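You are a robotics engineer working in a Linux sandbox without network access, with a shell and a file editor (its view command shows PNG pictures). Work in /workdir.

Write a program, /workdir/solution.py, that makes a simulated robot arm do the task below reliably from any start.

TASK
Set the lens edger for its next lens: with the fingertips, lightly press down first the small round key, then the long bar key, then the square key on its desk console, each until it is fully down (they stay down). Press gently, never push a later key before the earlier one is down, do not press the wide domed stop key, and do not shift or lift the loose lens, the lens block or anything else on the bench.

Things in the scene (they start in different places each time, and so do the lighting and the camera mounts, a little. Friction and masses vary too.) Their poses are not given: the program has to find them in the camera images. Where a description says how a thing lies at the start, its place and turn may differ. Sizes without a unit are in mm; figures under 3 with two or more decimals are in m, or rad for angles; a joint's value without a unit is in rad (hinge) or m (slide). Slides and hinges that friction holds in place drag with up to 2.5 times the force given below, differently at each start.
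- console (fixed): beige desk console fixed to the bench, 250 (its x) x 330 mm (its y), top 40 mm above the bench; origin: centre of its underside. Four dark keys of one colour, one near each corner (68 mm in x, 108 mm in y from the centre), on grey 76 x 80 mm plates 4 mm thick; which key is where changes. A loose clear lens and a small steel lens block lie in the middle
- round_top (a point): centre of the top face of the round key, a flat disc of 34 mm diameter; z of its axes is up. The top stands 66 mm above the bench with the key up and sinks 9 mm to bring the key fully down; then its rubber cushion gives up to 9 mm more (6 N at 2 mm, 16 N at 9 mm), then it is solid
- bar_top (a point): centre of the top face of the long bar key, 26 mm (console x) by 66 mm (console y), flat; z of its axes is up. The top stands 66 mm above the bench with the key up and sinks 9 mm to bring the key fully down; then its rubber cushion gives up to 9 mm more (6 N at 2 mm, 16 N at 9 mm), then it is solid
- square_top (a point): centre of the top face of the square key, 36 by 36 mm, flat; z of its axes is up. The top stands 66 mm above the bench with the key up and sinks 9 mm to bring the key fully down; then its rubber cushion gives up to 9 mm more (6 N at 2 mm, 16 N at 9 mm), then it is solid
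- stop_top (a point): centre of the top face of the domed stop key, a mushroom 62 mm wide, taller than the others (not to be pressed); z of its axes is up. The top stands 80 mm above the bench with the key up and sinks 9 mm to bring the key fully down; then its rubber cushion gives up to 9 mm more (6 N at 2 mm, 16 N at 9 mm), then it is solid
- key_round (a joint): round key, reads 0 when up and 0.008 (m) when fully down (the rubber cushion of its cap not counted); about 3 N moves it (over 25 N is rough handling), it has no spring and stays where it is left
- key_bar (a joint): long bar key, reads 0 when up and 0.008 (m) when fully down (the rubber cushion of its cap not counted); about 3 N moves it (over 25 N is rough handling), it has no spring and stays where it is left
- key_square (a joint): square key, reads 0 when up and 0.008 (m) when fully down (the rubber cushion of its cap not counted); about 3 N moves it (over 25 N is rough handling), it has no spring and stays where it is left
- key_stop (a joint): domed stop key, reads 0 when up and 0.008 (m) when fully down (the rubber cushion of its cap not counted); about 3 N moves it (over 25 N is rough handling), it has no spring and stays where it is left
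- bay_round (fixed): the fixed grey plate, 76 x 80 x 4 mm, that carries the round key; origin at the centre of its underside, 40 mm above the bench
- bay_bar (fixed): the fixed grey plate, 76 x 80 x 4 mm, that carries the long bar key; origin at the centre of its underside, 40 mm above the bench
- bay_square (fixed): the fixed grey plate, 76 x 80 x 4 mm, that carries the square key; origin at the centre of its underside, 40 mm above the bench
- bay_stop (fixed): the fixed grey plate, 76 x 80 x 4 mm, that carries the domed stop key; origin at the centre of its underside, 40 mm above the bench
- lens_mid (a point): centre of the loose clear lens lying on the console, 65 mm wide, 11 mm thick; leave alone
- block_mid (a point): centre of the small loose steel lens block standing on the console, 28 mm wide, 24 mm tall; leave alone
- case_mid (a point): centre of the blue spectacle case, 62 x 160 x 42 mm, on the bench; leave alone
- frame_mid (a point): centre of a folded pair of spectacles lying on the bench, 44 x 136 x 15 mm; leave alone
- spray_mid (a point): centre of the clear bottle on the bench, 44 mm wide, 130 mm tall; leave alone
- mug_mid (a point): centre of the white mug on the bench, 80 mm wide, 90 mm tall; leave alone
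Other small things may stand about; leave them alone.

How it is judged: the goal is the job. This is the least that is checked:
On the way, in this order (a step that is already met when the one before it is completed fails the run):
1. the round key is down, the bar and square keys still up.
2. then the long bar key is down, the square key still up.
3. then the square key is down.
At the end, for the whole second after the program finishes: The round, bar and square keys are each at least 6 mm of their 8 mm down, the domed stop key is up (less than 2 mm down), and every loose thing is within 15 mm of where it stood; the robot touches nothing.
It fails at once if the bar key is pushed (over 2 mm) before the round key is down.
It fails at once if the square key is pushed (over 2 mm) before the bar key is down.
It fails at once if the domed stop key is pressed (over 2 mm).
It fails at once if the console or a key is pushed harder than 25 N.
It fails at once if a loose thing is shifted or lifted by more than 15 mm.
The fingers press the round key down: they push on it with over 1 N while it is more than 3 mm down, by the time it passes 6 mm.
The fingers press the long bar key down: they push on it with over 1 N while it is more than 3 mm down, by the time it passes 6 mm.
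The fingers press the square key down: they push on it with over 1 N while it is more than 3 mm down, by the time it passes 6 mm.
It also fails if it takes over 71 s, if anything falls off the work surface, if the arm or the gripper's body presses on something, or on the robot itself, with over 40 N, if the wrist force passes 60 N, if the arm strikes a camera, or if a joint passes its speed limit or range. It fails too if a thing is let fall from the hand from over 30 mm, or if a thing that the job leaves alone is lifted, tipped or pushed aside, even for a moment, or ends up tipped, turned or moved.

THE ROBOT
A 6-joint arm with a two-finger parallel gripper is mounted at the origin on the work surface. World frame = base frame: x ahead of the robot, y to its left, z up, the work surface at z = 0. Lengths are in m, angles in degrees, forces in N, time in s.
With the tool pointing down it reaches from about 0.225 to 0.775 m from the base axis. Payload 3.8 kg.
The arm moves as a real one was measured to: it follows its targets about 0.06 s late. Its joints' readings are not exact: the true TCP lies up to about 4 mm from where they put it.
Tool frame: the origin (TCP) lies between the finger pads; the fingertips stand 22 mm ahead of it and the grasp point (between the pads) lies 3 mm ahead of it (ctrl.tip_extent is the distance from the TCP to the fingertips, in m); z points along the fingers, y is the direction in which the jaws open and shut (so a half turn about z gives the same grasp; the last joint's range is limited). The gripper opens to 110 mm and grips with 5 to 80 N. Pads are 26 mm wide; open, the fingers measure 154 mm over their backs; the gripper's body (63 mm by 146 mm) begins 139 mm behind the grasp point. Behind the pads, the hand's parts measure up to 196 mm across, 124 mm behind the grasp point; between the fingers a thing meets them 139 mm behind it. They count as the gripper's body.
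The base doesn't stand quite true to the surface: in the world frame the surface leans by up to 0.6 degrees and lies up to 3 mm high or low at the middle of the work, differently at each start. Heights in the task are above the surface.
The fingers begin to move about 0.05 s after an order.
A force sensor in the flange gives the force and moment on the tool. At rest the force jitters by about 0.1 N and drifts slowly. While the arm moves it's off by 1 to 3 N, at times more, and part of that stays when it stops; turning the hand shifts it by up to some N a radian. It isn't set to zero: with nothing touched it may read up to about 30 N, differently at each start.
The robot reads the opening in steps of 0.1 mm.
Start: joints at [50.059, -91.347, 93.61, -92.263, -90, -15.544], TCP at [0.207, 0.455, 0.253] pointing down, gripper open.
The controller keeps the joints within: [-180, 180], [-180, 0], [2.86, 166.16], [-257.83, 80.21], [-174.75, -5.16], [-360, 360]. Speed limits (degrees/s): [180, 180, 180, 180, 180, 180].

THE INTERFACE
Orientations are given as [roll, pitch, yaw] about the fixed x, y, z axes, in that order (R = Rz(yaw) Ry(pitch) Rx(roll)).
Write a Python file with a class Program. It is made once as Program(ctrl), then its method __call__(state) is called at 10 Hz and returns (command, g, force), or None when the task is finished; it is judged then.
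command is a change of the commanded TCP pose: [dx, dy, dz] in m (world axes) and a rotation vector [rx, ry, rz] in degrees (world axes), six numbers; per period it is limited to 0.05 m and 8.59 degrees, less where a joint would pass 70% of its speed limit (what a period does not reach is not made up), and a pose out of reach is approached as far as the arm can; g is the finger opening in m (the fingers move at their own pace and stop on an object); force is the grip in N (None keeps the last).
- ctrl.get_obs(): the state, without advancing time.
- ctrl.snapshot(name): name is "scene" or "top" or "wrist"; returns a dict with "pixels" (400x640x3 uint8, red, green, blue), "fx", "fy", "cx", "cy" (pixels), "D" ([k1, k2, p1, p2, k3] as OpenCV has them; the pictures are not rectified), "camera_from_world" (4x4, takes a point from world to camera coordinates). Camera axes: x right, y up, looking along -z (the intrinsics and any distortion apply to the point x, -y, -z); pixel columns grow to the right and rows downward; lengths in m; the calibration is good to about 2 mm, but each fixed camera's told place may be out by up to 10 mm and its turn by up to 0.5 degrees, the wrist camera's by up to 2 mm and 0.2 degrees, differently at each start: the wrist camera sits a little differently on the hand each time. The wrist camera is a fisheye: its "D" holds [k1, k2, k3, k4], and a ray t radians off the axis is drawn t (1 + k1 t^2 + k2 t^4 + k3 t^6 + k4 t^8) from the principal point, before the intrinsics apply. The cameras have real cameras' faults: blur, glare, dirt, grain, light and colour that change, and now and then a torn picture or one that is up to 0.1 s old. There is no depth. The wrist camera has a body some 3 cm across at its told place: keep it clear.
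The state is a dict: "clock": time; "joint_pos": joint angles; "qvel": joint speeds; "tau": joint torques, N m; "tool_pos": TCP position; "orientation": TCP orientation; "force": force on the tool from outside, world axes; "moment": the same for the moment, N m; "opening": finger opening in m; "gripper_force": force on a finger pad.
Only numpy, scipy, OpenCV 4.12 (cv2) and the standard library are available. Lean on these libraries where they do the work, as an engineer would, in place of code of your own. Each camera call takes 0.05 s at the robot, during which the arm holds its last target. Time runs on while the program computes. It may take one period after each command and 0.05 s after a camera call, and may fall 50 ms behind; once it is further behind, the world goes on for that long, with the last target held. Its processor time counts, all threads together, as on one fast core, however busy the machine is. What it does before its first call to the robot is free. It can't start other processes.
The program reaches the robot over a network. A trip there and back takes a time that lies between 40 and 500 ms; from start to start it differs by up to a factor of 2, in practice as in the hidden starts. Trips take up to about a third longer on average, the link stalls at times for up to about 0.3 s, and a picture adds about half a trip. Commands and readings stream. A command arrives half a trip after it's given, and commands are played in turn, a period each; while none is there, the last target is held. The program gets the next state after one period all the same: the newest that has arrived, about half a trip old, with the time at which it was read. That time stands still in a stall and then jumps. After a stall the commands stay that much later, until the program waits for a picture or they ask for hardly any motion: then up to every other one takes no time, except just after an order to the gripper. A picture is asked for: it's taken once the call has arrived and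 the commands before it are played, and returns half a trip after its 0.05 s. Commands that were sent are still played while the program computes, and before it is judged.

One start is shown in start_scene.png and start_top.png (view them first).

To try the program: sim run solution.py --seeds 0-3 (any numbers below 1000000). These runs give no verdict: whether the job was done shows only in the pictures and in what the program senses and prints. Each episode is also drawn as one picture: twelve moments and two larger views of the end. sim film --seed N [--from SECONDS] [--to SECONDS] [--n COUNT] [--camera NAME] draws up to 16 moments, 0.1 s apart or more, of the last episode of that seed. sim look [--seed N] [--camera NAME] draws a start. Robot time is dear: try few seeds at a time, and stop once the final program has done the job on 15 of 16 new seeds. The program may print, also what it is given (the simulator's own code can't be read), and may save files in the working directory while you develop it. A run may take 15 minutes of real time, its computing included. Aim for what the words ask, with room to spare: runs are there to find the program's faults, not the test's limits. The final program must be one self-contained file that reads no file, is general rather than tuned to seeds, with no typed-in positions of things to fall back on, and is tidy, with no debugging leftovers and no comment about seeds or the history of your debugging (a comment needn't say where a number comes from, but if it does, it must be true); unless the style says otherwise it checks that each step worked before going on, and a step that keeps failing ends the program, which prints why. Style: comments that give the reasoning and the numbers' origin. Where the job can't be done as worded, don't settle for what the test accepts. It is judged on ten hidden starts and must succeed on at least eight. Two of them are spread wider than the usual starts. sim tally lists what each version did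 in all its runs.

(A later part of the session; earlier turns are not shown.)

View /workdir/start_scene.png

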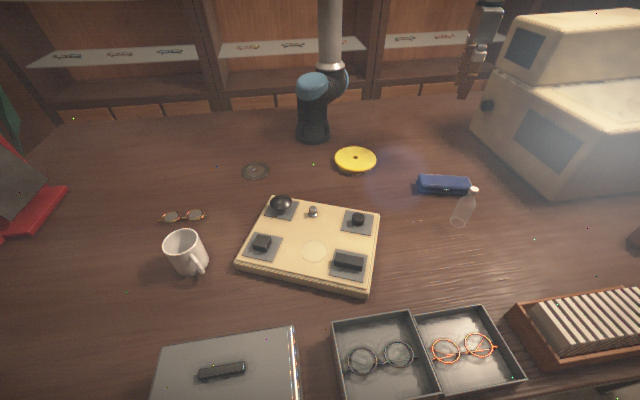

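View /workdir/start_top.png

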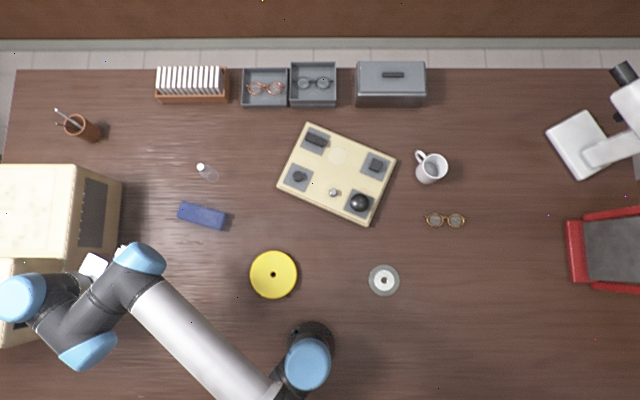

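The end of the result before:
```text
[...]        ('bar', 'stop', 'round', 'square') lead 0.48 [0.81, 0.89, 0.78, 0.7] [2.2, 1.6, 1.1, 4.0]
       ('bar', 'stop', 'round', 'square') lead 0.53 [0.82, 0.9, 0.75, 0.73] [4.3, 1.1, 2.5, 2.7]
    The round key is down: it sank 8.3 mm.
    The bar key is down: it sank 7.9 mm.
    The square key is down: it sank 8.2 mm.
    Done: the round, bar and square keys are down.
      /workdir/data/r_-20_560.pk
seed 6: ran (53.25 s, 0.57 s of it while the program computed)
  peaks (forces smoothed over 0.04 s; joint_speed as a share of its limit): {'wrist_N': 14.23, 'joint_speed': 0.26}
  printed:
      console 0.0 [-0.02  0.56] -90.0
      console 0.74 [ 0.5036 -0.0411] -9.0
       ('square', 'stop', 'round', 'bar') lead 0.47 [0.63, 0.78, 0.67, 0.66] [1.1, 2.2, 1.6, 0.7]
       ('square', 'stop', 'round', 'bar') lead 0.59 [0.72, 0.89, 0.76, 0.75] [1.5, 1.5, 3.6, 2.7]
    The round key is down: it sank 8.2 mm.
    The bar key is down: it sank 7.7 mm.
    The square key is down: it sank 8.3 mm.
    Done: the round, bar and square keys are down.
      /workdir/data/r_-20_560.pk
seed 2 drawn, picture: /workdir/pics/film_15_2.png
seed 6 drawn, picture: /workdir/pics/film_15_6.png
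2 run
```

```bash
cd /workdir; cat solution.py; awk 'length>100' solution.py; sim run solution.py --seeds 100-107
```

```text
"""Press the round, the bar and the square key of the lens edger's console, in that order.

1. A fixed camera finds the console roughly, and the wrist camera refines its pose.
2. The wrist camera looks closely at each of the four bays; the keys' outlines tell
   which key is which, and where its centre is.
3. The shut fingertips press each key under force control. The key has stayed down if
   they part from it one key travel lower than they met it.

Units are m, N, s and rad. Sizes marked "given" come from the task description.
"""
from itertools import permutations

import cv2
import numpy as np
from scipy.spatial.transform import Rotation

PERIOD = 0.1

# The console's top face as the wrist camera shows it: 5 mm inside the given outline.
CONSOLE_SIZE = np.array([0.240, 0.320])
# The rest of the console (given).
PLATE_SIZE = (0.076, 0.080)
PLATE_Z = 0.044
BAYS = np.array([[1, 1], [-1, 1], [-1, -1], [1, -1]]) * [0.068, 0.108]
KEY_Z = 0.066
KEY_TRAVEL = 0.008
CUSHION_TRAVEL = 0.009
PRESS_ORDER = ("round", "bar", "square")

# Fingertip heights. The overview is 110 mm over the tallest loose thing, the 130 mm bottle.
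# Hovering is only done over the console, 35 mm above the 80 mm stop key.
OVERVIEW_Z = 0.240
HOVER_Z = 0.115
# A key top's height is unsure by 3 mm (bench) + 3 mm (0.6 degrees of lean over 0.3 m)
# + 4 mm (arm); 2 mm are added to spare.
HEIGHT_DOUBT = 0.012

# The shut fingers hide what lies behind the point under them, so the hand stands back
# from what it looks at. A second try stands further back, to shift glare and dirt.
OVERVIEW_BACK = (0.040, 0.060)
CLOSE_BACK = (0.030, 0.050)

# Least scores to be believed. The console correlates at 0.7 to 0.9, and the rest of the
# bench at about 0.35. The right outline scores 0.6 to 0.9, and the right layout of keys
# leads the next best by about 0.5.
MIN_CONSOLE_MATCH = 0.5
MIN_OUTLINE_MATCH = 0.4
MIN_LAYOUT_LEAD = 0.15

GRIP_FORCE = 20.0       # only keeps the empty fingers together
TOUCH_FORCE = 1.5       # half of the 3 N that moves the easiest key
# A key drags with up to 2.5 x 3 = 7.5 N, so a force above that comes from its end stop.
# The second try allows for more sensor error, yet stays short of the cushion's 16 N.
PRESS_FORCES = (9.5, 12.5)
CREEP_STEP = 0.0008     # per period: ten force readings over a key's travel


class StepFailed(Exception):
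    """A step did not work, so the program must not go on."""


# ------------------------------------------------------------------------- vision

def rot2(angle):
    c, s = np.cos(angle), np.sin(angle)
    return np.array([[c, -s], [s, c]])


def plan_view(shot, centre, yaw, z, half_size, res):
    """Grey picture of the level plane at height z, `res` m per pixel, about `centre`.

    Columns run along x and rows along y of a frame turned by `yaw`.
    """
    half = np.round(np.broadcast_to(half_size, 2) / res).astype(int)
    world_from_pixel = np.zeros((4, 3))
    world_from_pixel[:2, :2] = rot2(yaw) * res
    world_from_pixel[:, 2] = [*(centre - rot2(yaw) @ (half * res)), z, 1]
    ray_from_pixel = (np.diag([1.0, -1.0, -1.0]) @ np.asarray(shot["camera_from_world"])[:3]
                      @ world_from_pixel)
    intrinsics = np.array([[shot["fx"], 0, shot["cx"]], [0, shot["fy"], shot["cy"]], [0, 0, 1]])
    distortion = np.asarray(shot["D"], float)
    lens = cv2.fisheye if len(distortion) == 4 else cv2
    maps = lens.initUndistortRectifyMap(intrinsics, distortion, np.linalg.inv(ray_from_pixel),
                                        np.eye(3), (2 * half + 1).tolist(), cv2.CV_32FC1)
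    grey = cv2.cvtColor(shot["pixels"], cv2.COLOR_RGB2GRAY).astype(np.float32)
    return cv2.remap(grey, *maps, cv2.INTER_LINEAR, borderMode=cv2.BORDER_REPLICATE)


def peak(scores, res):
    """The best of a map of scores, and its offset (m) from the middle of the map."""
    _, best, _, where = cv2.minMaxLoc(scores)
    return best, (np.array(where) - (np.array(scores.shape[::-1]) - 1) / 2) * res


def console_template(res):
    """The console from above: light top, grey plates, dark keys and 20 mm of dark bench.

    The shades are rough, as normalised correlation ignores brightness and contrast.
    """
    half = np.round((CONSOLE_SIZE / 2 + 0.020) / res).astype(int)
    x, y = np.meshgrid(*(np.arange(-n, n + 1) * res for n in half))

    def box(centre, size):
        return (np.clip((size[0] / 2 - abs(x - centre[0])) / res + 0.5, 0, 1)
                * np.clip((size[1] / 2 - abs(y - centre[1])) / res + 0.5, 0, 1))

    shade = 0.45 + 0.55 * box((0, 0), CONSOLE_SIZE)
    for bay in BAYS:
        shade -= 0.4 * box(bay, PLATE_SIZE) + 0.2 * box(bay, (0.040, 0.040))
    return shade.astype(np.float32)


def even_light(view, res):
    """Remove glare and shade: changes of brightness over more than a plate's width."""
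    width = int(0.1 / res) | 1
    return view - cv2.blur(view, (width, width), borderType=cv2.BORDER_REPLICATE)


def match_console(shot, centre, yaws, half_size, res):
    """(correlation, centre, yaw) of the best fit of the console in a window."""
    template = even_light(console_template(res), res)
    fits = []
    for yaw in yaws:
        view = even_light(plan_view(shot, centre, yaw, PLATE_Z, half_size, res), res)
        score, offset = peak(cv2.matchTemplate(view, template, cv2.TM_CCOEFF_NORMED), res)
        fits.append((score, centre + rot2(yaw) @ offset, yaw))
    return max(fits, key=lambda fit: fit[0])


def circle_outline(diameter):
    """Points on a circle and their normals."""
    angles = np.linspace(0, 2 * np.pi, 64, endpoint=False)
    normals = np.c_[np.cos(angles), np.sin(angles)]
    return normals * diameter / 2, normals


def box_outline(size_x, size_y):
    """Points on a rectangle's sides, short of the blurred corners, and their normals."""
    normals = np.repeat([[1.0, 0.0], [0.0, 1.0], [-1.0, 0.0], [0.0, -1.0]], 16, axis=0)
    along = np.tile(np.linspace(-0.9, 0.9, 16), 4)[:, None]
    return (normals + along * normals[:, ::-1]) * [size_x / 2, size_y / 2], normals


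# The keys from above (given).
OUTLINES = {"round": circle_outline(0.034), "bar": box_outline(0.026, 0.066),
            "square": box_outline(0.036, 0.036), "stop": circle_outline(0.062)}


def match_keys(shots, centre, yaw):
    """{key name: (score up to 1, centre)} for the bay at `centre`.

    A key is hardly darker than its own shadow, so edges are matched rather than areas:
    a point of an outline scores where the picture has an edge that runs its way.
    """
    res = 0.0005    # a little finer than the wrist camera's 0.65 mm per pixel when hovering
    search = 18     # pixels: 9 mm, for errors of the arm (4), camera (2) and console fit (3)
    # The median lessens the grain and outvotes a torn picture.
    view = np.median([plan_view(s, centre, yaw, KEY_Z, 0.050, res) for s in shots], axis=0)
    grad_y, grad_x = np.gradient(cv2.GaussianBlur(view, (0, 0), 1.2))
    # Most pixels lie on flat faces, so the median gradient is the noise. All edges above
    # it count nearly alike, which keeps the faint ones behind a smudge on the lens.
    power = grad_x ** 2 + grad_y ** 2
    power += 0.5 * np.median(power) + 1e-6
    # The edge direction as a doubled angle: either side of an edge may be the darker.
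    cos2, sin2 = (grad_x ** 2 - grad_y ** 2) / power, 2 * grad_x * grad_y / power
    window = (2 * search + 1,) * 2

    def score_map(points, normals):
        return np.mean([(nx * nx - ny * ny) * cv2.getRectSubPix(cos2, window, tuple(pixel))
                        + 2 * nx * ny * cv2.getRectSubPix(sin2, window, tuple(pixel))
                        for pixel, (nx, ny) in zip(points / res + len(view) // 2, normals)],
                       axis=0)

    fits = {}
    for name, (points, normals) in OUTLINES.items():
        # HEIGHT_DOUBT is 4% of the camera's 0.27 m distance, and so of the apparent size.
        maps = [score_map(points * scale, normals) for scale in (0.96, 1.0, 1.04)]
        score, offset = peak(np.max(maps, axis=0), res)
        fits[name] = (score, centre + rot2(yaw) @ offset)
    return fits


def assign_keys(far_fits, close_fits):
    """{key name: centre} if one layout, each key in a bay of its own, is clear; else None.

    Both views vote, as they see a bay through different parts of a possibly dirty lens.
    The centres come from the close view: there the arm errs much as it will when pressing.
    """
    def scores(layout):
        return [(far[name][0] + close[name][0]) / 2
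                for far, close, name in zip(far_fits, close_fits, layout)]

    best, second = sorted(permutations(OUTLINES), key=lambda layout: -sum(scores(layout)))[:2]
    weakest = min(score for score, name in zip(scores(best), best) if name in PRESS_ORDER)
    if weakest < MIN_OUTLINE_MATCH or sum(scores(best)) - sum(scores(second)) < MIN_LAYOUT_LEAD:
        return None
    return {name: fits[name][1] for fits, name in zip(close_fits, best)}


# -------------------------------------------------------------------------- touch

def contact_height(trace, clear_z):
    """Where a stroke's (height, force) readings change from loaded to free: (height, doubt).

    Above `clear_z` the fingers are known to be free. The sensor's offset changes with the
    motion, so the nearest of those readings give the zero. Adding up the loaded stretches,
    rather than seeking one crossing, keeps a stray reading from counting for much.
    The doubt is the spacing of the readings there, which a stall of the link widens.
    """
    z, force = np.array(sorted(trace)).T
    zero = np.median(force[z >= min(clear_z, z[-3])][:5])
    loaded = np.interp(np.linspace(z[0], z[-1], 500), z, force) > zero + TOUCH_FORCE
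    height = z[0] + loaded.mean() * (z[-1] - z[0])
    return height, np.diff(z)[np.searchsorted(z[1:-1], height)]


# ------------------------------------------------------------------------ program

class Program:
    """The steps are generators that yield one pose command per period."""

    def __init__(self, ctrl):
        self.ctrl = ctrl
        self.state = None
        self.target = None      # where the commands sent so far will put the fingertips
        self.steps = self.run()

    def __call__(self, state):
        self.state = state
        command = next(self.steps, None)
        if command is None:
            return None
        self.target = self.target + command[:3]
        return command, 0.0, GRIP_FORCE

    def run(self):
        self.target = self.tip
        try:
            centre, yaw, overview = yield from self.find_console()
            keys = yield from self.find_keys(centre, yaw, overview)
            for name in PRESS_ORDER:
                yield from self.press(name, keys[name])
            print("Done: the round, bar and square keys are down.")
        except StepFailed as why:
            print(f"Stopped: {why}.")
            yield from self.glide([0, 0, max(HOVER_Z - self.target[2], 0)])

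    # Motion

    @property
    def tip(self):
        """The fingertips' position; the tool always points down."""
        return np.asarray(self.state["tool_pos"]) - [0, 0, self.ctrl.tip_extent]

    @staticmethod
    def glide(shift, turn=(0, 0, 0), speed=0.2):
        """Commands for a straight move that starts and ends softly (`turn` in degrees)."""
        seconds = max(np.linalg.norm(shift) / speed, np.linalg.norm(turn) / 45, 0.4)
        phase = np.linspace(0, np.pi, int(np.ceil(seconds / PERIOD)) + 1)
        for share in np.diff(-np.cos(phase) / 2):
            yield np.r_[shift, turn] * share

    def move(self, tip, yaw=None, speed=0.2):
        """Bring the fingertips to rest at `tip`, with the camera on their `yaw` side."""
        for _ in range(2):
            turn = np.zeros(3)
            if yaw is not None:
                now = Rotation.from_euler("xyz", self.state["orientation"], degrees=True)
                goal = Rotation.from_euler("xyz", [np.pi, 0, yaw + np.pi])
                turn = (goal * now.inv()).as_rotvec(degrees=True)
            yield from self.glide(tip - self.target, turn, speed)
            for _ in range(20):     # 2 s: twice the slowest trip and a stall together
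                if np.linalg.norm(tip - self.tip) < 0.001 and np.abs(self.state["qvel"]).max() < 1:
                    return
                yield np.zeros(6)
            # The controller drops what a period does not reach; go on from where the arm is.
            self.target = self.tip
        raise StepFailed(f"the arm does not reach {np.round(tip, 3)}")

    # Looking

    def wrist_shots(self):
        """Three pictures: the fewest whose median outvotes a bad one."""
        return [self.ctrl.snapshot("wrist") for _ in range(3)]

    def find_console(self):
        """The console's centre and yaw, and wrist pictures that show all of it."""
        # The window covers the arm's reach ahead of it. The console looks the same after
        # a half turn, so half of all yaws are enough.
        window = np.array([0.5, 0.0]), np.radians(np.arange(-90, 90, 3)), 0.7
        for _ in range(3):
            # Either camera may be dazzled, so the clearer one is believed.
            fits = [match_console(self.ctrl.snapshot(camera), *window, 0.005)
                    for camera in ("top", "scene")]
            score, centre, yaw = max(fits, key=lambda fit: fit[0])
            if score > MIN_CONSOLE_MATCH:
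                break
        else:
            raise StepFailed("the fixed cameras do not show the console")
        # That pose may be out by 25 mm and a step of yaw; search about twice as far.
        yaws = yaw + np.radians(np.arange(-6, 6.1, 0.5))
        for back in OVERVIEW_BACK:
            yield from self.move([*(centre - rot2(yaw) @ [back, 0]), OVERVIEW_Z], yaw)
            shots = self.wrist_shots()
            fits = [match_console(s, centre, yaws, CONSOLE_SIZE / 2 + 0.070, 0.0015) for s in shots]
            score, fine_centre, fine_yaw = (np.median(values, axis=0) for values in zip(*fits))
            if score > MIN_CONSOLE_MATCH:
                return fine_centre, fine_yaw, shots
        raise StepFailed("the wrist camera does not show the console where it was expected")

    def find_keys(self, centre, yaw, overview):
        """{key name: centre of its top}."""
        bays = centre + BAYS @ rot2(yaw).T
        far_fits = [match_keys(overview, bay, yaw) for bay in bays]
        for back in CLOSE_BACK:
            close_fits = []
            for bay in bays:
                yield from self.move([*(bay - rot2(yaw) @ [back, 0]), HOVER_Z], yaw)
                close_fits.append(match_keys(self.wrist_shots(), bay, yaw))
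            keys = assign_keys(far_fits, close_fits)
            if keys:
                return keys
        raise StepFailed("the keys cannot be told apart")

    # Pressing

    def press(self, name, centre):
        """Press one key fully down, check that it stays there, and return to hovering."""
        yield from self.move([*centre, HOVER_Z])
        # The key's top lies between these heights.
        highest, lowest = KEY_Z + HEIGHT_DOUBT, KEY_Z - HEIGHT_DOUBT
        top_before = None
        for force in PRESS_FORCES:
            yield from self.move([*centre, highest], speed=0.06)
            way_down = yield from self.push(name, force, lowest)
            way_up = yield from self.release()
            top_after, doubt_after = contact_height(way_up, min(way_up)[0] + CUSHION_TRAVEL)
            if top_before is None:
                top_before, doubt_before = contact_height(way_down, top_after + KEY_TRAVEL + 0.002)
            sunk = top_before - top_after
            # Force noise of about 0.5 N is worth 0.3 mm of cushion at each end: allow 1 mm.
            if sunk > KEY_TRAVEL - max(0.001, doubt_before, doubt_after):
                print(f"The {name} key is down: it sank {sunk * 1000:.1f} mm.")
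                yield from self.move([*centre, HOVER_Z], speed=0.1)
                return
            # For the second try its height is known by touch.
            highest, lowest = top_after + 0.004, top_after - 0.004
        raise StepFailed(f"the {name} key sank only {sunk * 1000:.1f} mm")

    def push(self, name, force, lowest):
        """Creep down until `force` is felt, and return the (height, force) readings.

        Gives up if nothing has been felt by height `lowest`, so as not to run into the plate.
        """
        trace = []
        for _ in range(4):
            yield from self.creep(0.0, trace)
        zero = np.median([reading for _, reading in trace])
        touched = False
        for _ in range(120):        # about three times what a usual stroke of 30 mm needs
            z, load = trace[-1][0], trace[-1][1] - zero
            if load > force:
                return trace
            touched = touched or load > TOUCH_FORCE
            if z < lowest and not touched:
                raise StepFailed(f"the fingers did not meet the {name} key")
            # Readings come late, so the target only leads the last one by as much as would
            # end 2.5 N over `force` at 2 N/mm (the cushion averages 16 N / 9 mm). This
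            # bounds the force whatever the delay, and through a stall too.
            deepest = z - (force + 2.5 - load) / 2000
            yield from self.creep(np.clip(deepest - self.target[2], -CREEP_STEP, 0), trace)
        raise StepFailed(f"the {name} key did not come to its end stop")

    def release(self):
        """Creep up to 2 mm clear of the cushion, and return the (height, force) readings."""
        trace = []
        clear = self.target[2] + CUSHION_TRAVEL + 0.002
        for _ in range(40):
            yield from self.creep(CREEP_STEP, trace)
            if self.tip[2] > clear:
                return trace
        raise StepFailed("the arm does not rise from the key")

    def creep(self, dz, trace):
        """One period of vertical motion; notes the height and force read after it."""
        yield np.array([0, 0, dz, 0, 0, 0])
        trace.append((self.tip[2], self.state["force"][2]))
seed 100: ran (44.66 s, 0.51 s of it while the program computed)
  peaks (forces smoothed over 0.04 s; joint_speed as a share of its limit): {'wrist_N': 11.2, 'joint_speed': 0.26}
  printed:
    The round key is down: it sank 7.7 mm.
    The bar key is down: it sank 7.4 mm.
    The square key is down: it sank 7.9 mm.
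    Done: the round, bar and square keys are down.
seed 101: ran (42.56 s, 0.58 s of it while the program computed)
  peaks (forces smoothed over 0.04 s; joint_speed as a share of its limit): {'wrist_N': 11.19, 'joint_speed': 0.26}
  printed:
    The round key is down: it sank 8.0 mm.
    The bar key is down: it sank 8.3 mm.
    The square key is down: it sank 8.3 mm.
    Done: the round, bar and square keys are down.
seed 102: ran (44.34 s, 0.56 s of it while the program computed)
  peaks (forces smoothed over 0.04 s; joint_speed as a share of its limit): {'wrist_N': 11.24, 'joint_speed': 0.26}
  printed:
    The round key is down: it sank 8.2 mm.
    The bar key is down: it sank 7.8 mm.
    The square key is down: it sank 7.7 mm.
    Done: the round, bar and square keys are down.
seed 103: ran (42.55 s, 0.8 s of it while the program computed)
  peaks (forces smoothed over 0.04 s; joint_speed as a share of its limit): {'wrist_N': 10.79, 'joint_speed': 0.27}
  printed:
    The round key is down: it sank 8.0 mm.
    The bar key is down: it sank 7.9 mm.
    The square key is down: it sank 8.3 mm.
    Done: the round, bar and square keys are down.
seed 104: ran (42.15 s, 0.33 s of it while the program computed)
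  peaks (forces smoothed over 0.04 s; joint_speed as a share of its limit): {'wrist_N': 11.23, 'joint_speed': 0.26}
  printed:
    The round key is down: it sank 8.0 mm.
    The bar key is down: it sank 7.9 mm.
    The square key is down: it sank 8.1 mm.
    Done: the round, bar and square keys are down.
seed 105: ran (40.04 s, 0.47 s of it while the program computed)
  peaks (forces smoothed over 0.04 s; joint_speed as a share of its limit): {'wrist_N': 11.25, 'joint_speed': 0.24}
  printed:
    The round key is down: it sank 7.8 mm.
    The bar key is down: it sank 8.3 mm.
    The square key is down: it sank 7.9 mm.
    Done: the round, bar and square keys are down.
seed 106: ran (42.98 s, 0.34 s of it while the program computed)
  peaks (forces smoothed over 0.04 s; joint_speed as a share of its limit): {'wrist_N': 10.87, 'joint_speed': 0.25}
  printed:
    The round key is down: it sank 8.3 mm.
    The bar key is down: it sank 7.9 mm.
    The square key is down: it sank 8.2 mm.
    Done: the round, bar and square keys are down.
seed 107: ran (42.38 s, 0.58 s of it while the program computed)
  peaks (forces smoothed over 0.04 s; joint_speed as a share of its limit): {'wrist_N': 11.57, 'joint_speed': 0.25}
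  printed:
    The round key is down: it sank 8.1 mm.
    The bar key is down: it sank 8.4 mm.
    The square key is down: it sank 8.1 mm.
    Done: the round, bar and square keys are down.
seed 100 drawn, picture: /workdir/pics/film_23_100.png
seed 101 drawn, picture: /workdir/pics/film_23_101.png
seed 102 drawn, picture: /workdir/pics/film_23_102.png
seed 103 drawn, picture: /workdir/pics/film_23_103.png
seed 104 drawn, picture: /workdir/pics/film_23_104.png
seed 105 drawn, picture: /workdir/pics/film_23_105.png
seed 106 drawn, picture: /workdir/pics/film_23_106.png
seed 107 drawn, picture: /workdir/pics/film_23_107.png
8 run
```

```bash
cd /workdir; sim run solution.py --seeds 108-115 | grep -v -e drawn -e printed; sim film --seed 100 --from 15 --to 35 --n 3 --camera wrist; python3 -c "
import cv2,glob,os
f=max(glob.glob('pics/*'),key=os.path.getmtime);print(f,cv2.imread(f).shape);os.system('cp %s m.png'%f)"
```

View /workdir/m.png

```text
seed 108: ran (40.53 s, 0.62 s of it while the program computed)
  peaks (forces smoothed over 0.04 s; joint_speed as a share of its limit): {'wrist_N': 10.93, 'joint_speed': 0.25}
    The round key is down: it sank 8.2 mm.
    The bar key is down: it sank 7.9 mm.
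    The square key is down: it sank 8.2 mm.
    Done: the round, bar and square keys are down.
seed 109: ran (41.38 s, 0.6 s of it while the program computed)
  peaks (forces smoothed over 0.04 s; joint_speed as a share of its limit): {'wrist_N': 10.68, 'joint_speed': 0.3}
    The round key is down: it sank 7.8 mm.
    The bar key is down: it sank 7.5 mm.
    The square key is down: it sank 8.1 mm.
    Done: the round, bar and square keys are down.
seed 110: ran (42.29 s, 0.68 s of it while the program computed)
  peaks (forces smoothed over 0.04 s; joint_speed as a share of its limit): {'wrist_N': 10.45, 'joint_speed': 0.29}
    The round key is down: it sank 8.1 mm.
    The bar key is down: it sank 8.1 mm.
    The square key is down: it sank 7.8 mm.
    Done: the round, bar and square keys are down.
seed 111: ran (45.81 s, 0.56 s of it while the program computed)
  peaks (forces smoothed over 0.04 s; joint_speed as a share of its limit): {'wrist_N': 10.98, 'joint_speed': 0.27}
    The round key is down: it sank 7.7 mm.
    The bar key is down: it sank 7.7 mm.
    The square key is down: it sank 7.9 mm.
    Done: the round, bar and square keys are down.
seed 112: ran (42.24 s, 0.53 s of it while the program computed)
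  peaks (forces smoothed over 0.04 s; joint_speed as a share of its limit): {'wrist_N': 10.98, 'joint_speed': 0.25}
    The round key is down: it sank 7.6 mm.
    The bar key is down: it sank 7.9 mm.
    The square key is down: it sank 8.4 mm.
    Done: the round, bar and square keys are down.
seed 113: ran (42.23 s, 0.57 s of it while the program computed)
  peaks (forces smoothed over 0.04 s; joint_speed as a share of its limit): {'wrist_N': 11.4, 'joint_speed': 0.25}
    The round key is down: it sank 7.9 mm.
    The bar key is down: it sank 7.6 mm.
    The square key is down: it sank 8.1 mm.
    Done: the round, bar and square keys are down.
seed 114: ran (42.05 s, 0.52 s of it while the program computed)
  peaks (forces smoothed over 0.04 s; joint_speed as a share of its limit): {'wrist_N': 11.17, 'joint_speed': 0.27}
    The round key is down: it sank 7.9 mm.
    The bar key is down: it sank 8.2 mm.
    The square key is down: it sank 8.4 mm.
    Done: the round, bar and square keys are down.
seed 115: ran (45.12 s, 0.52 s of it while the program computed)
  peaks (forces smoothed over 0.04 s; joint_speed as a share of its limit): {'wrist_N': 10.67, 'joint_speed': 0.28}
    The round key is down: it sank 8.1 mm.
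    The bar key is down: it sank 7.8 mm.
    The square key is down: it sank 7.9 mm.
    Done: the round, bar and square keys are down.
8 run
picture: /workdir/pics/part_0_100.png
pics/part_0_100.png (900, 1200, 3)
```

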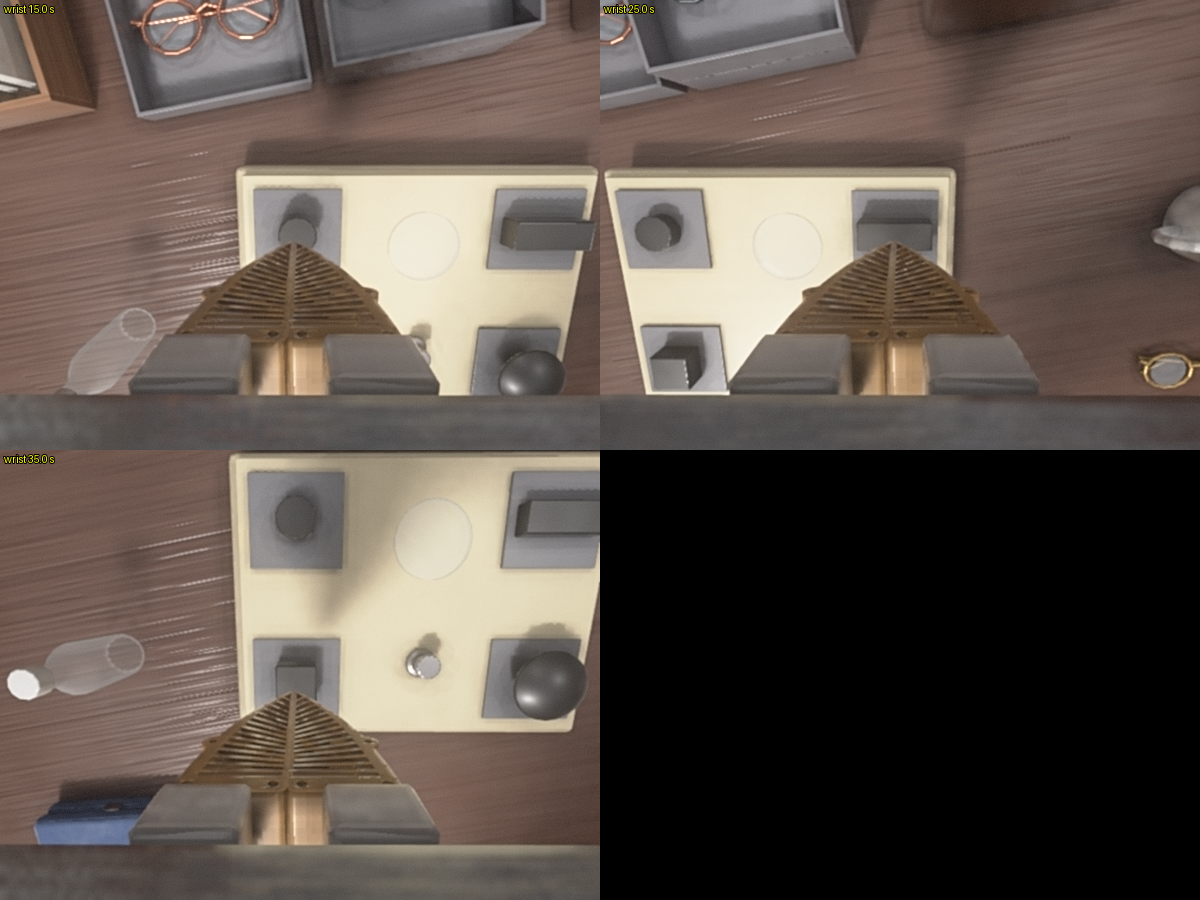

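```bash
cd /workdir; cat > chk.py <<'E'
import subprocess,cv2,numpy as np
T=[44.66,42.56,44.34,42.55,42.15,40.04,42.98,42.38,40.53,41.38,42.29,45.81,42.24,42.23,42.05,45.12]
def film(s,a,b,n,c): return cv2.imread(subprocess.check_output(f'sim film --seed {s} --from {a:.1f} --to {b:.1f} --n {n} --camera {c}',shell=True,text=True).split()[-1])
A=[];B=[]
for s,t in enumerate(T,100):
    I=film(s,t-19.9,t-.3,3,'wrist'); r=np.hstack([I[y+160:y+300,x+225:x+365] for x,y in((0,0),(600,0),(0,450))]+[np.zeros((140,20,3),np.uint8)]); cv2.putText(r,str(s),(2,14),0,.5,(0,0,255)); A.append(r)
    I=film(s,0,t,2,'scene'); a,b=I[:450,:600],I[:450,600:1200]; d=cv2.absdiff(a,b).max(2)>35; a=a.copy(); a[d]=(0,0,255); B.append(a[110:370,70:530])
g=lambda L:np.vstack([np.hstack(L[i:i+4]) for i in range(0,16,4)])
cv2.imwrite('k.png',g(A));cv2.imwrite('m.png',g(B))
E
python3 chk.py; sim tally
```

View /workdir/k.png

View /workdir/m.png

```text
version 1, probe.py: 1 runs, on seeds 1; peak wrist force 0 N, highest fall 0 mm, largest shift of a thing to be left alone 0 mm
version 2, probe.py: 3 runs, on seeds 1-2,6; peak wrist force 6 N, highest fall 0 mm, largest shift of a thing to be left alone 0 mm
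version 3, dev.py: 3 runs, on seeds 1-2,6; peak wrist force 11 N, highest fall 0 mm, largest shift of a thing to be left alone 0 mm
version 4, dev.py: 6 runs, on seeds 10-15; peak wrist force 11 N, highest fall 0 mm, largest shift of a thing to be left alone 0 mm
version 5, fault.py: 2 runs, on seeds 2,6; peak wrist force 14 N, highest fall 0 mm, largest shift of a thing to be left alone 0 mm
version 6, solution.py as it stands: 16 runs, on seeds 100-115; peak wrist force 12 N, highest fall 0 mm, largest shift of a thing to be left alone 0 mm
```

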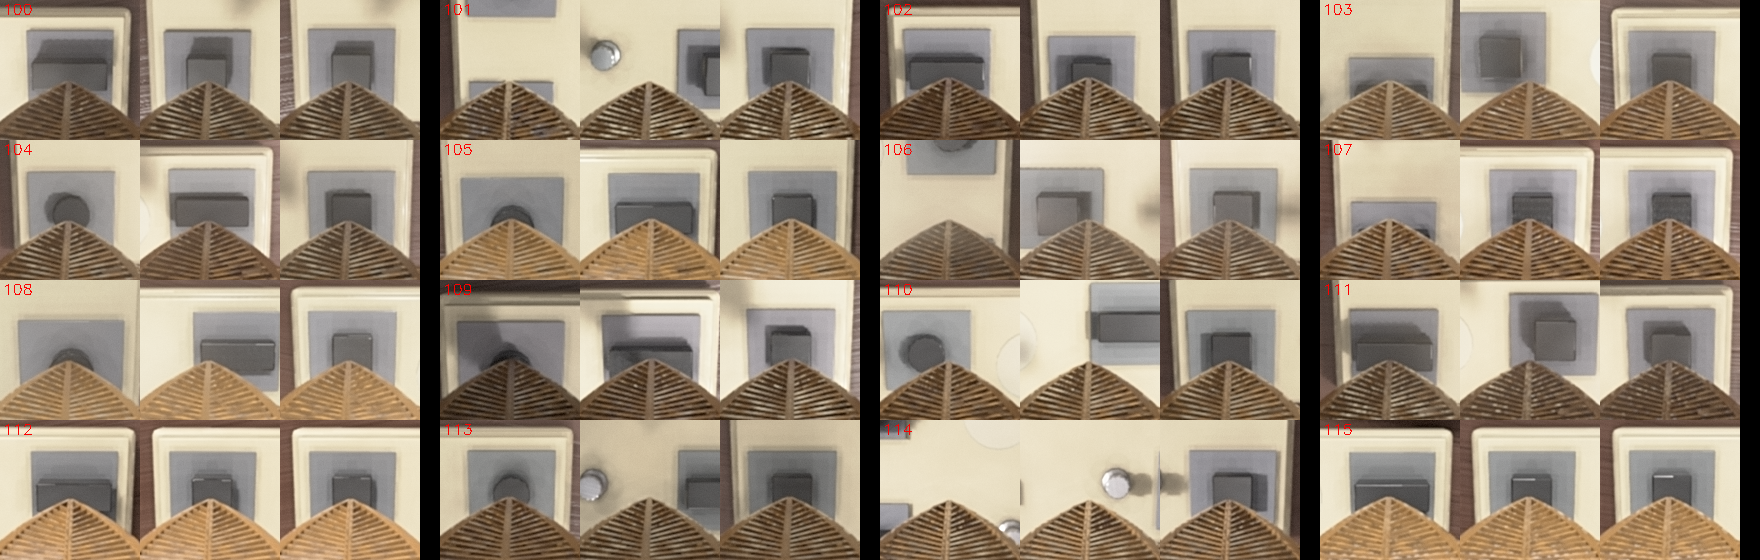

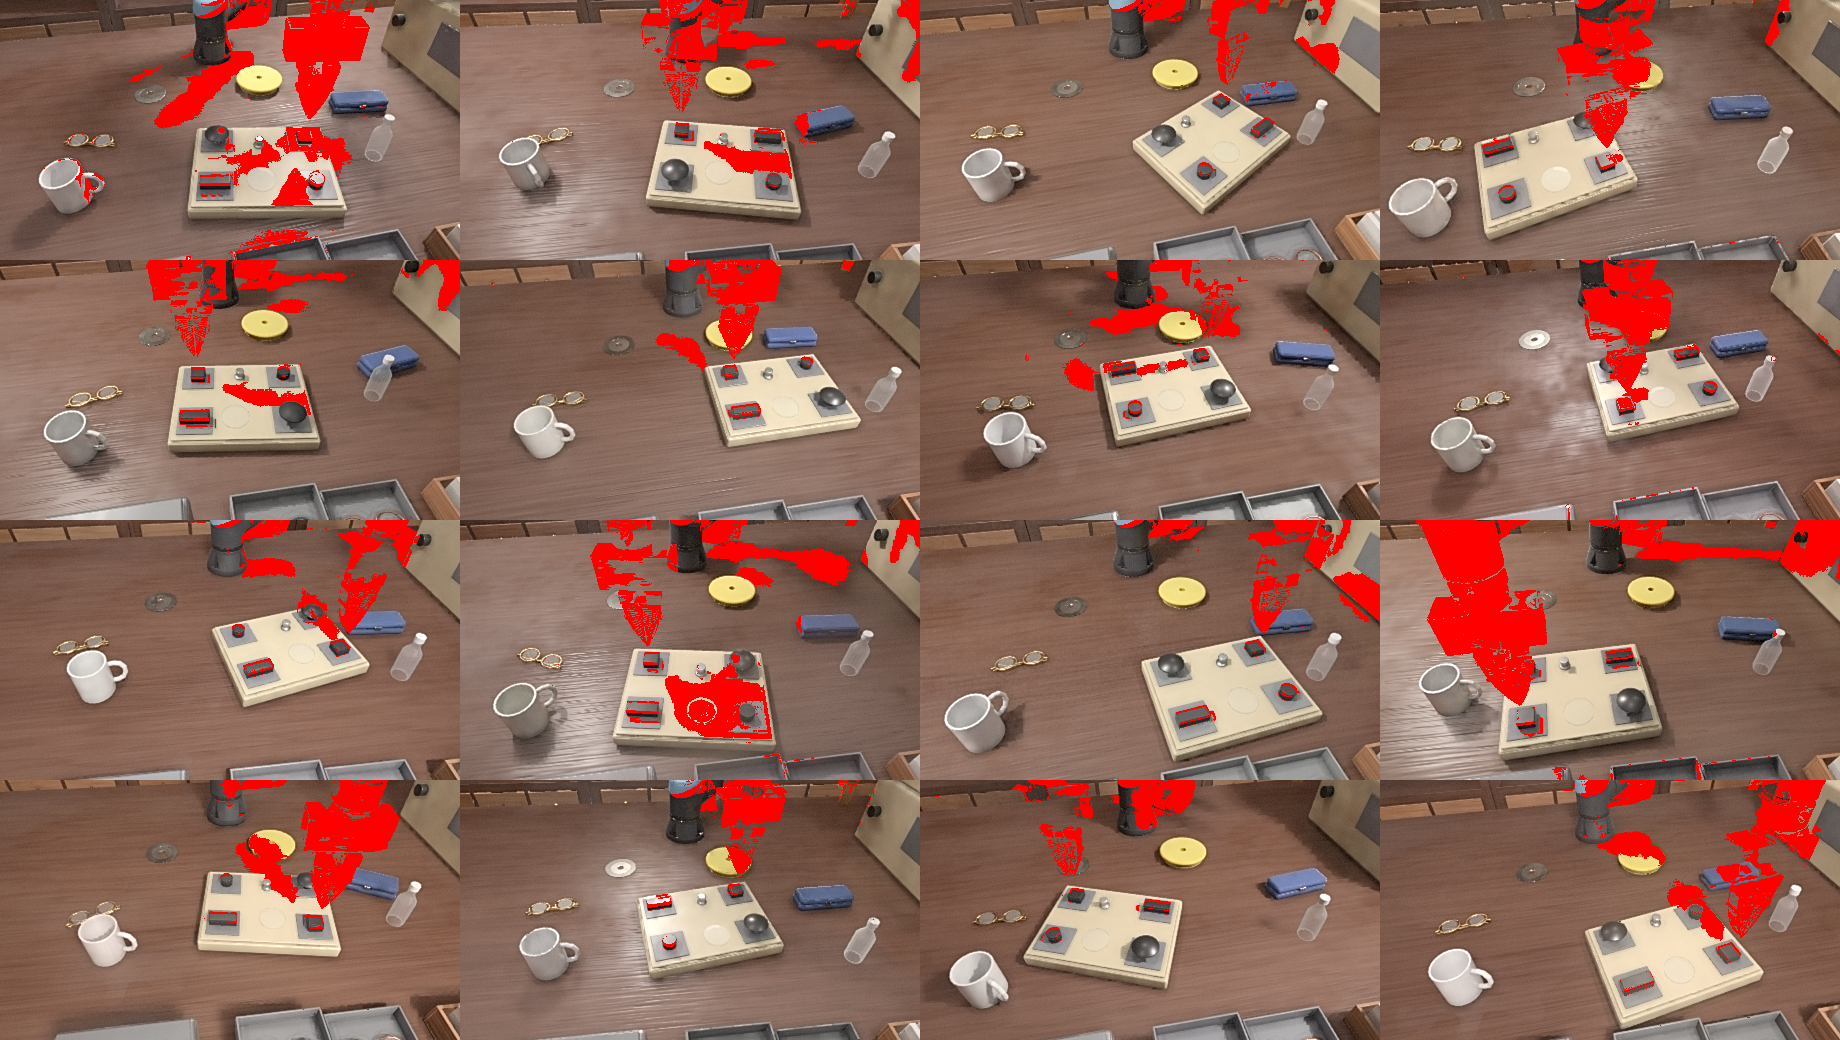

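```bash
cd /workdir; sed -i "s/t-19.9,t-.3/t-26,t-6.5/; /'scene'/d; s/;cv2.imwrite('m.png',g(B))//" chk.py; python3 chk.py; sim tally | tail -1
```

View /workdir/k.png

```text
version 6, solution.py as it stands: 16 runs, on seeds 100-115; peak wrist force 12 N, highest fall 0 mm, largest shift of a thing to be left alone 0 mm
```

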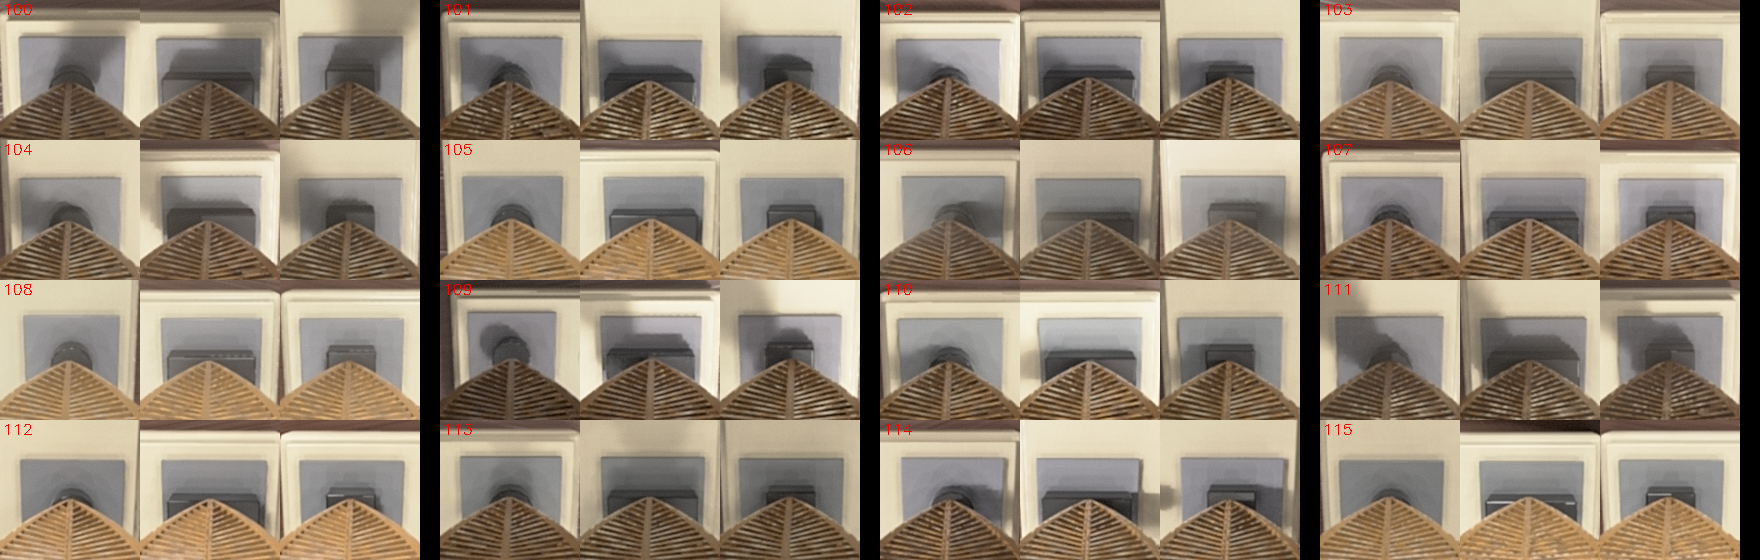

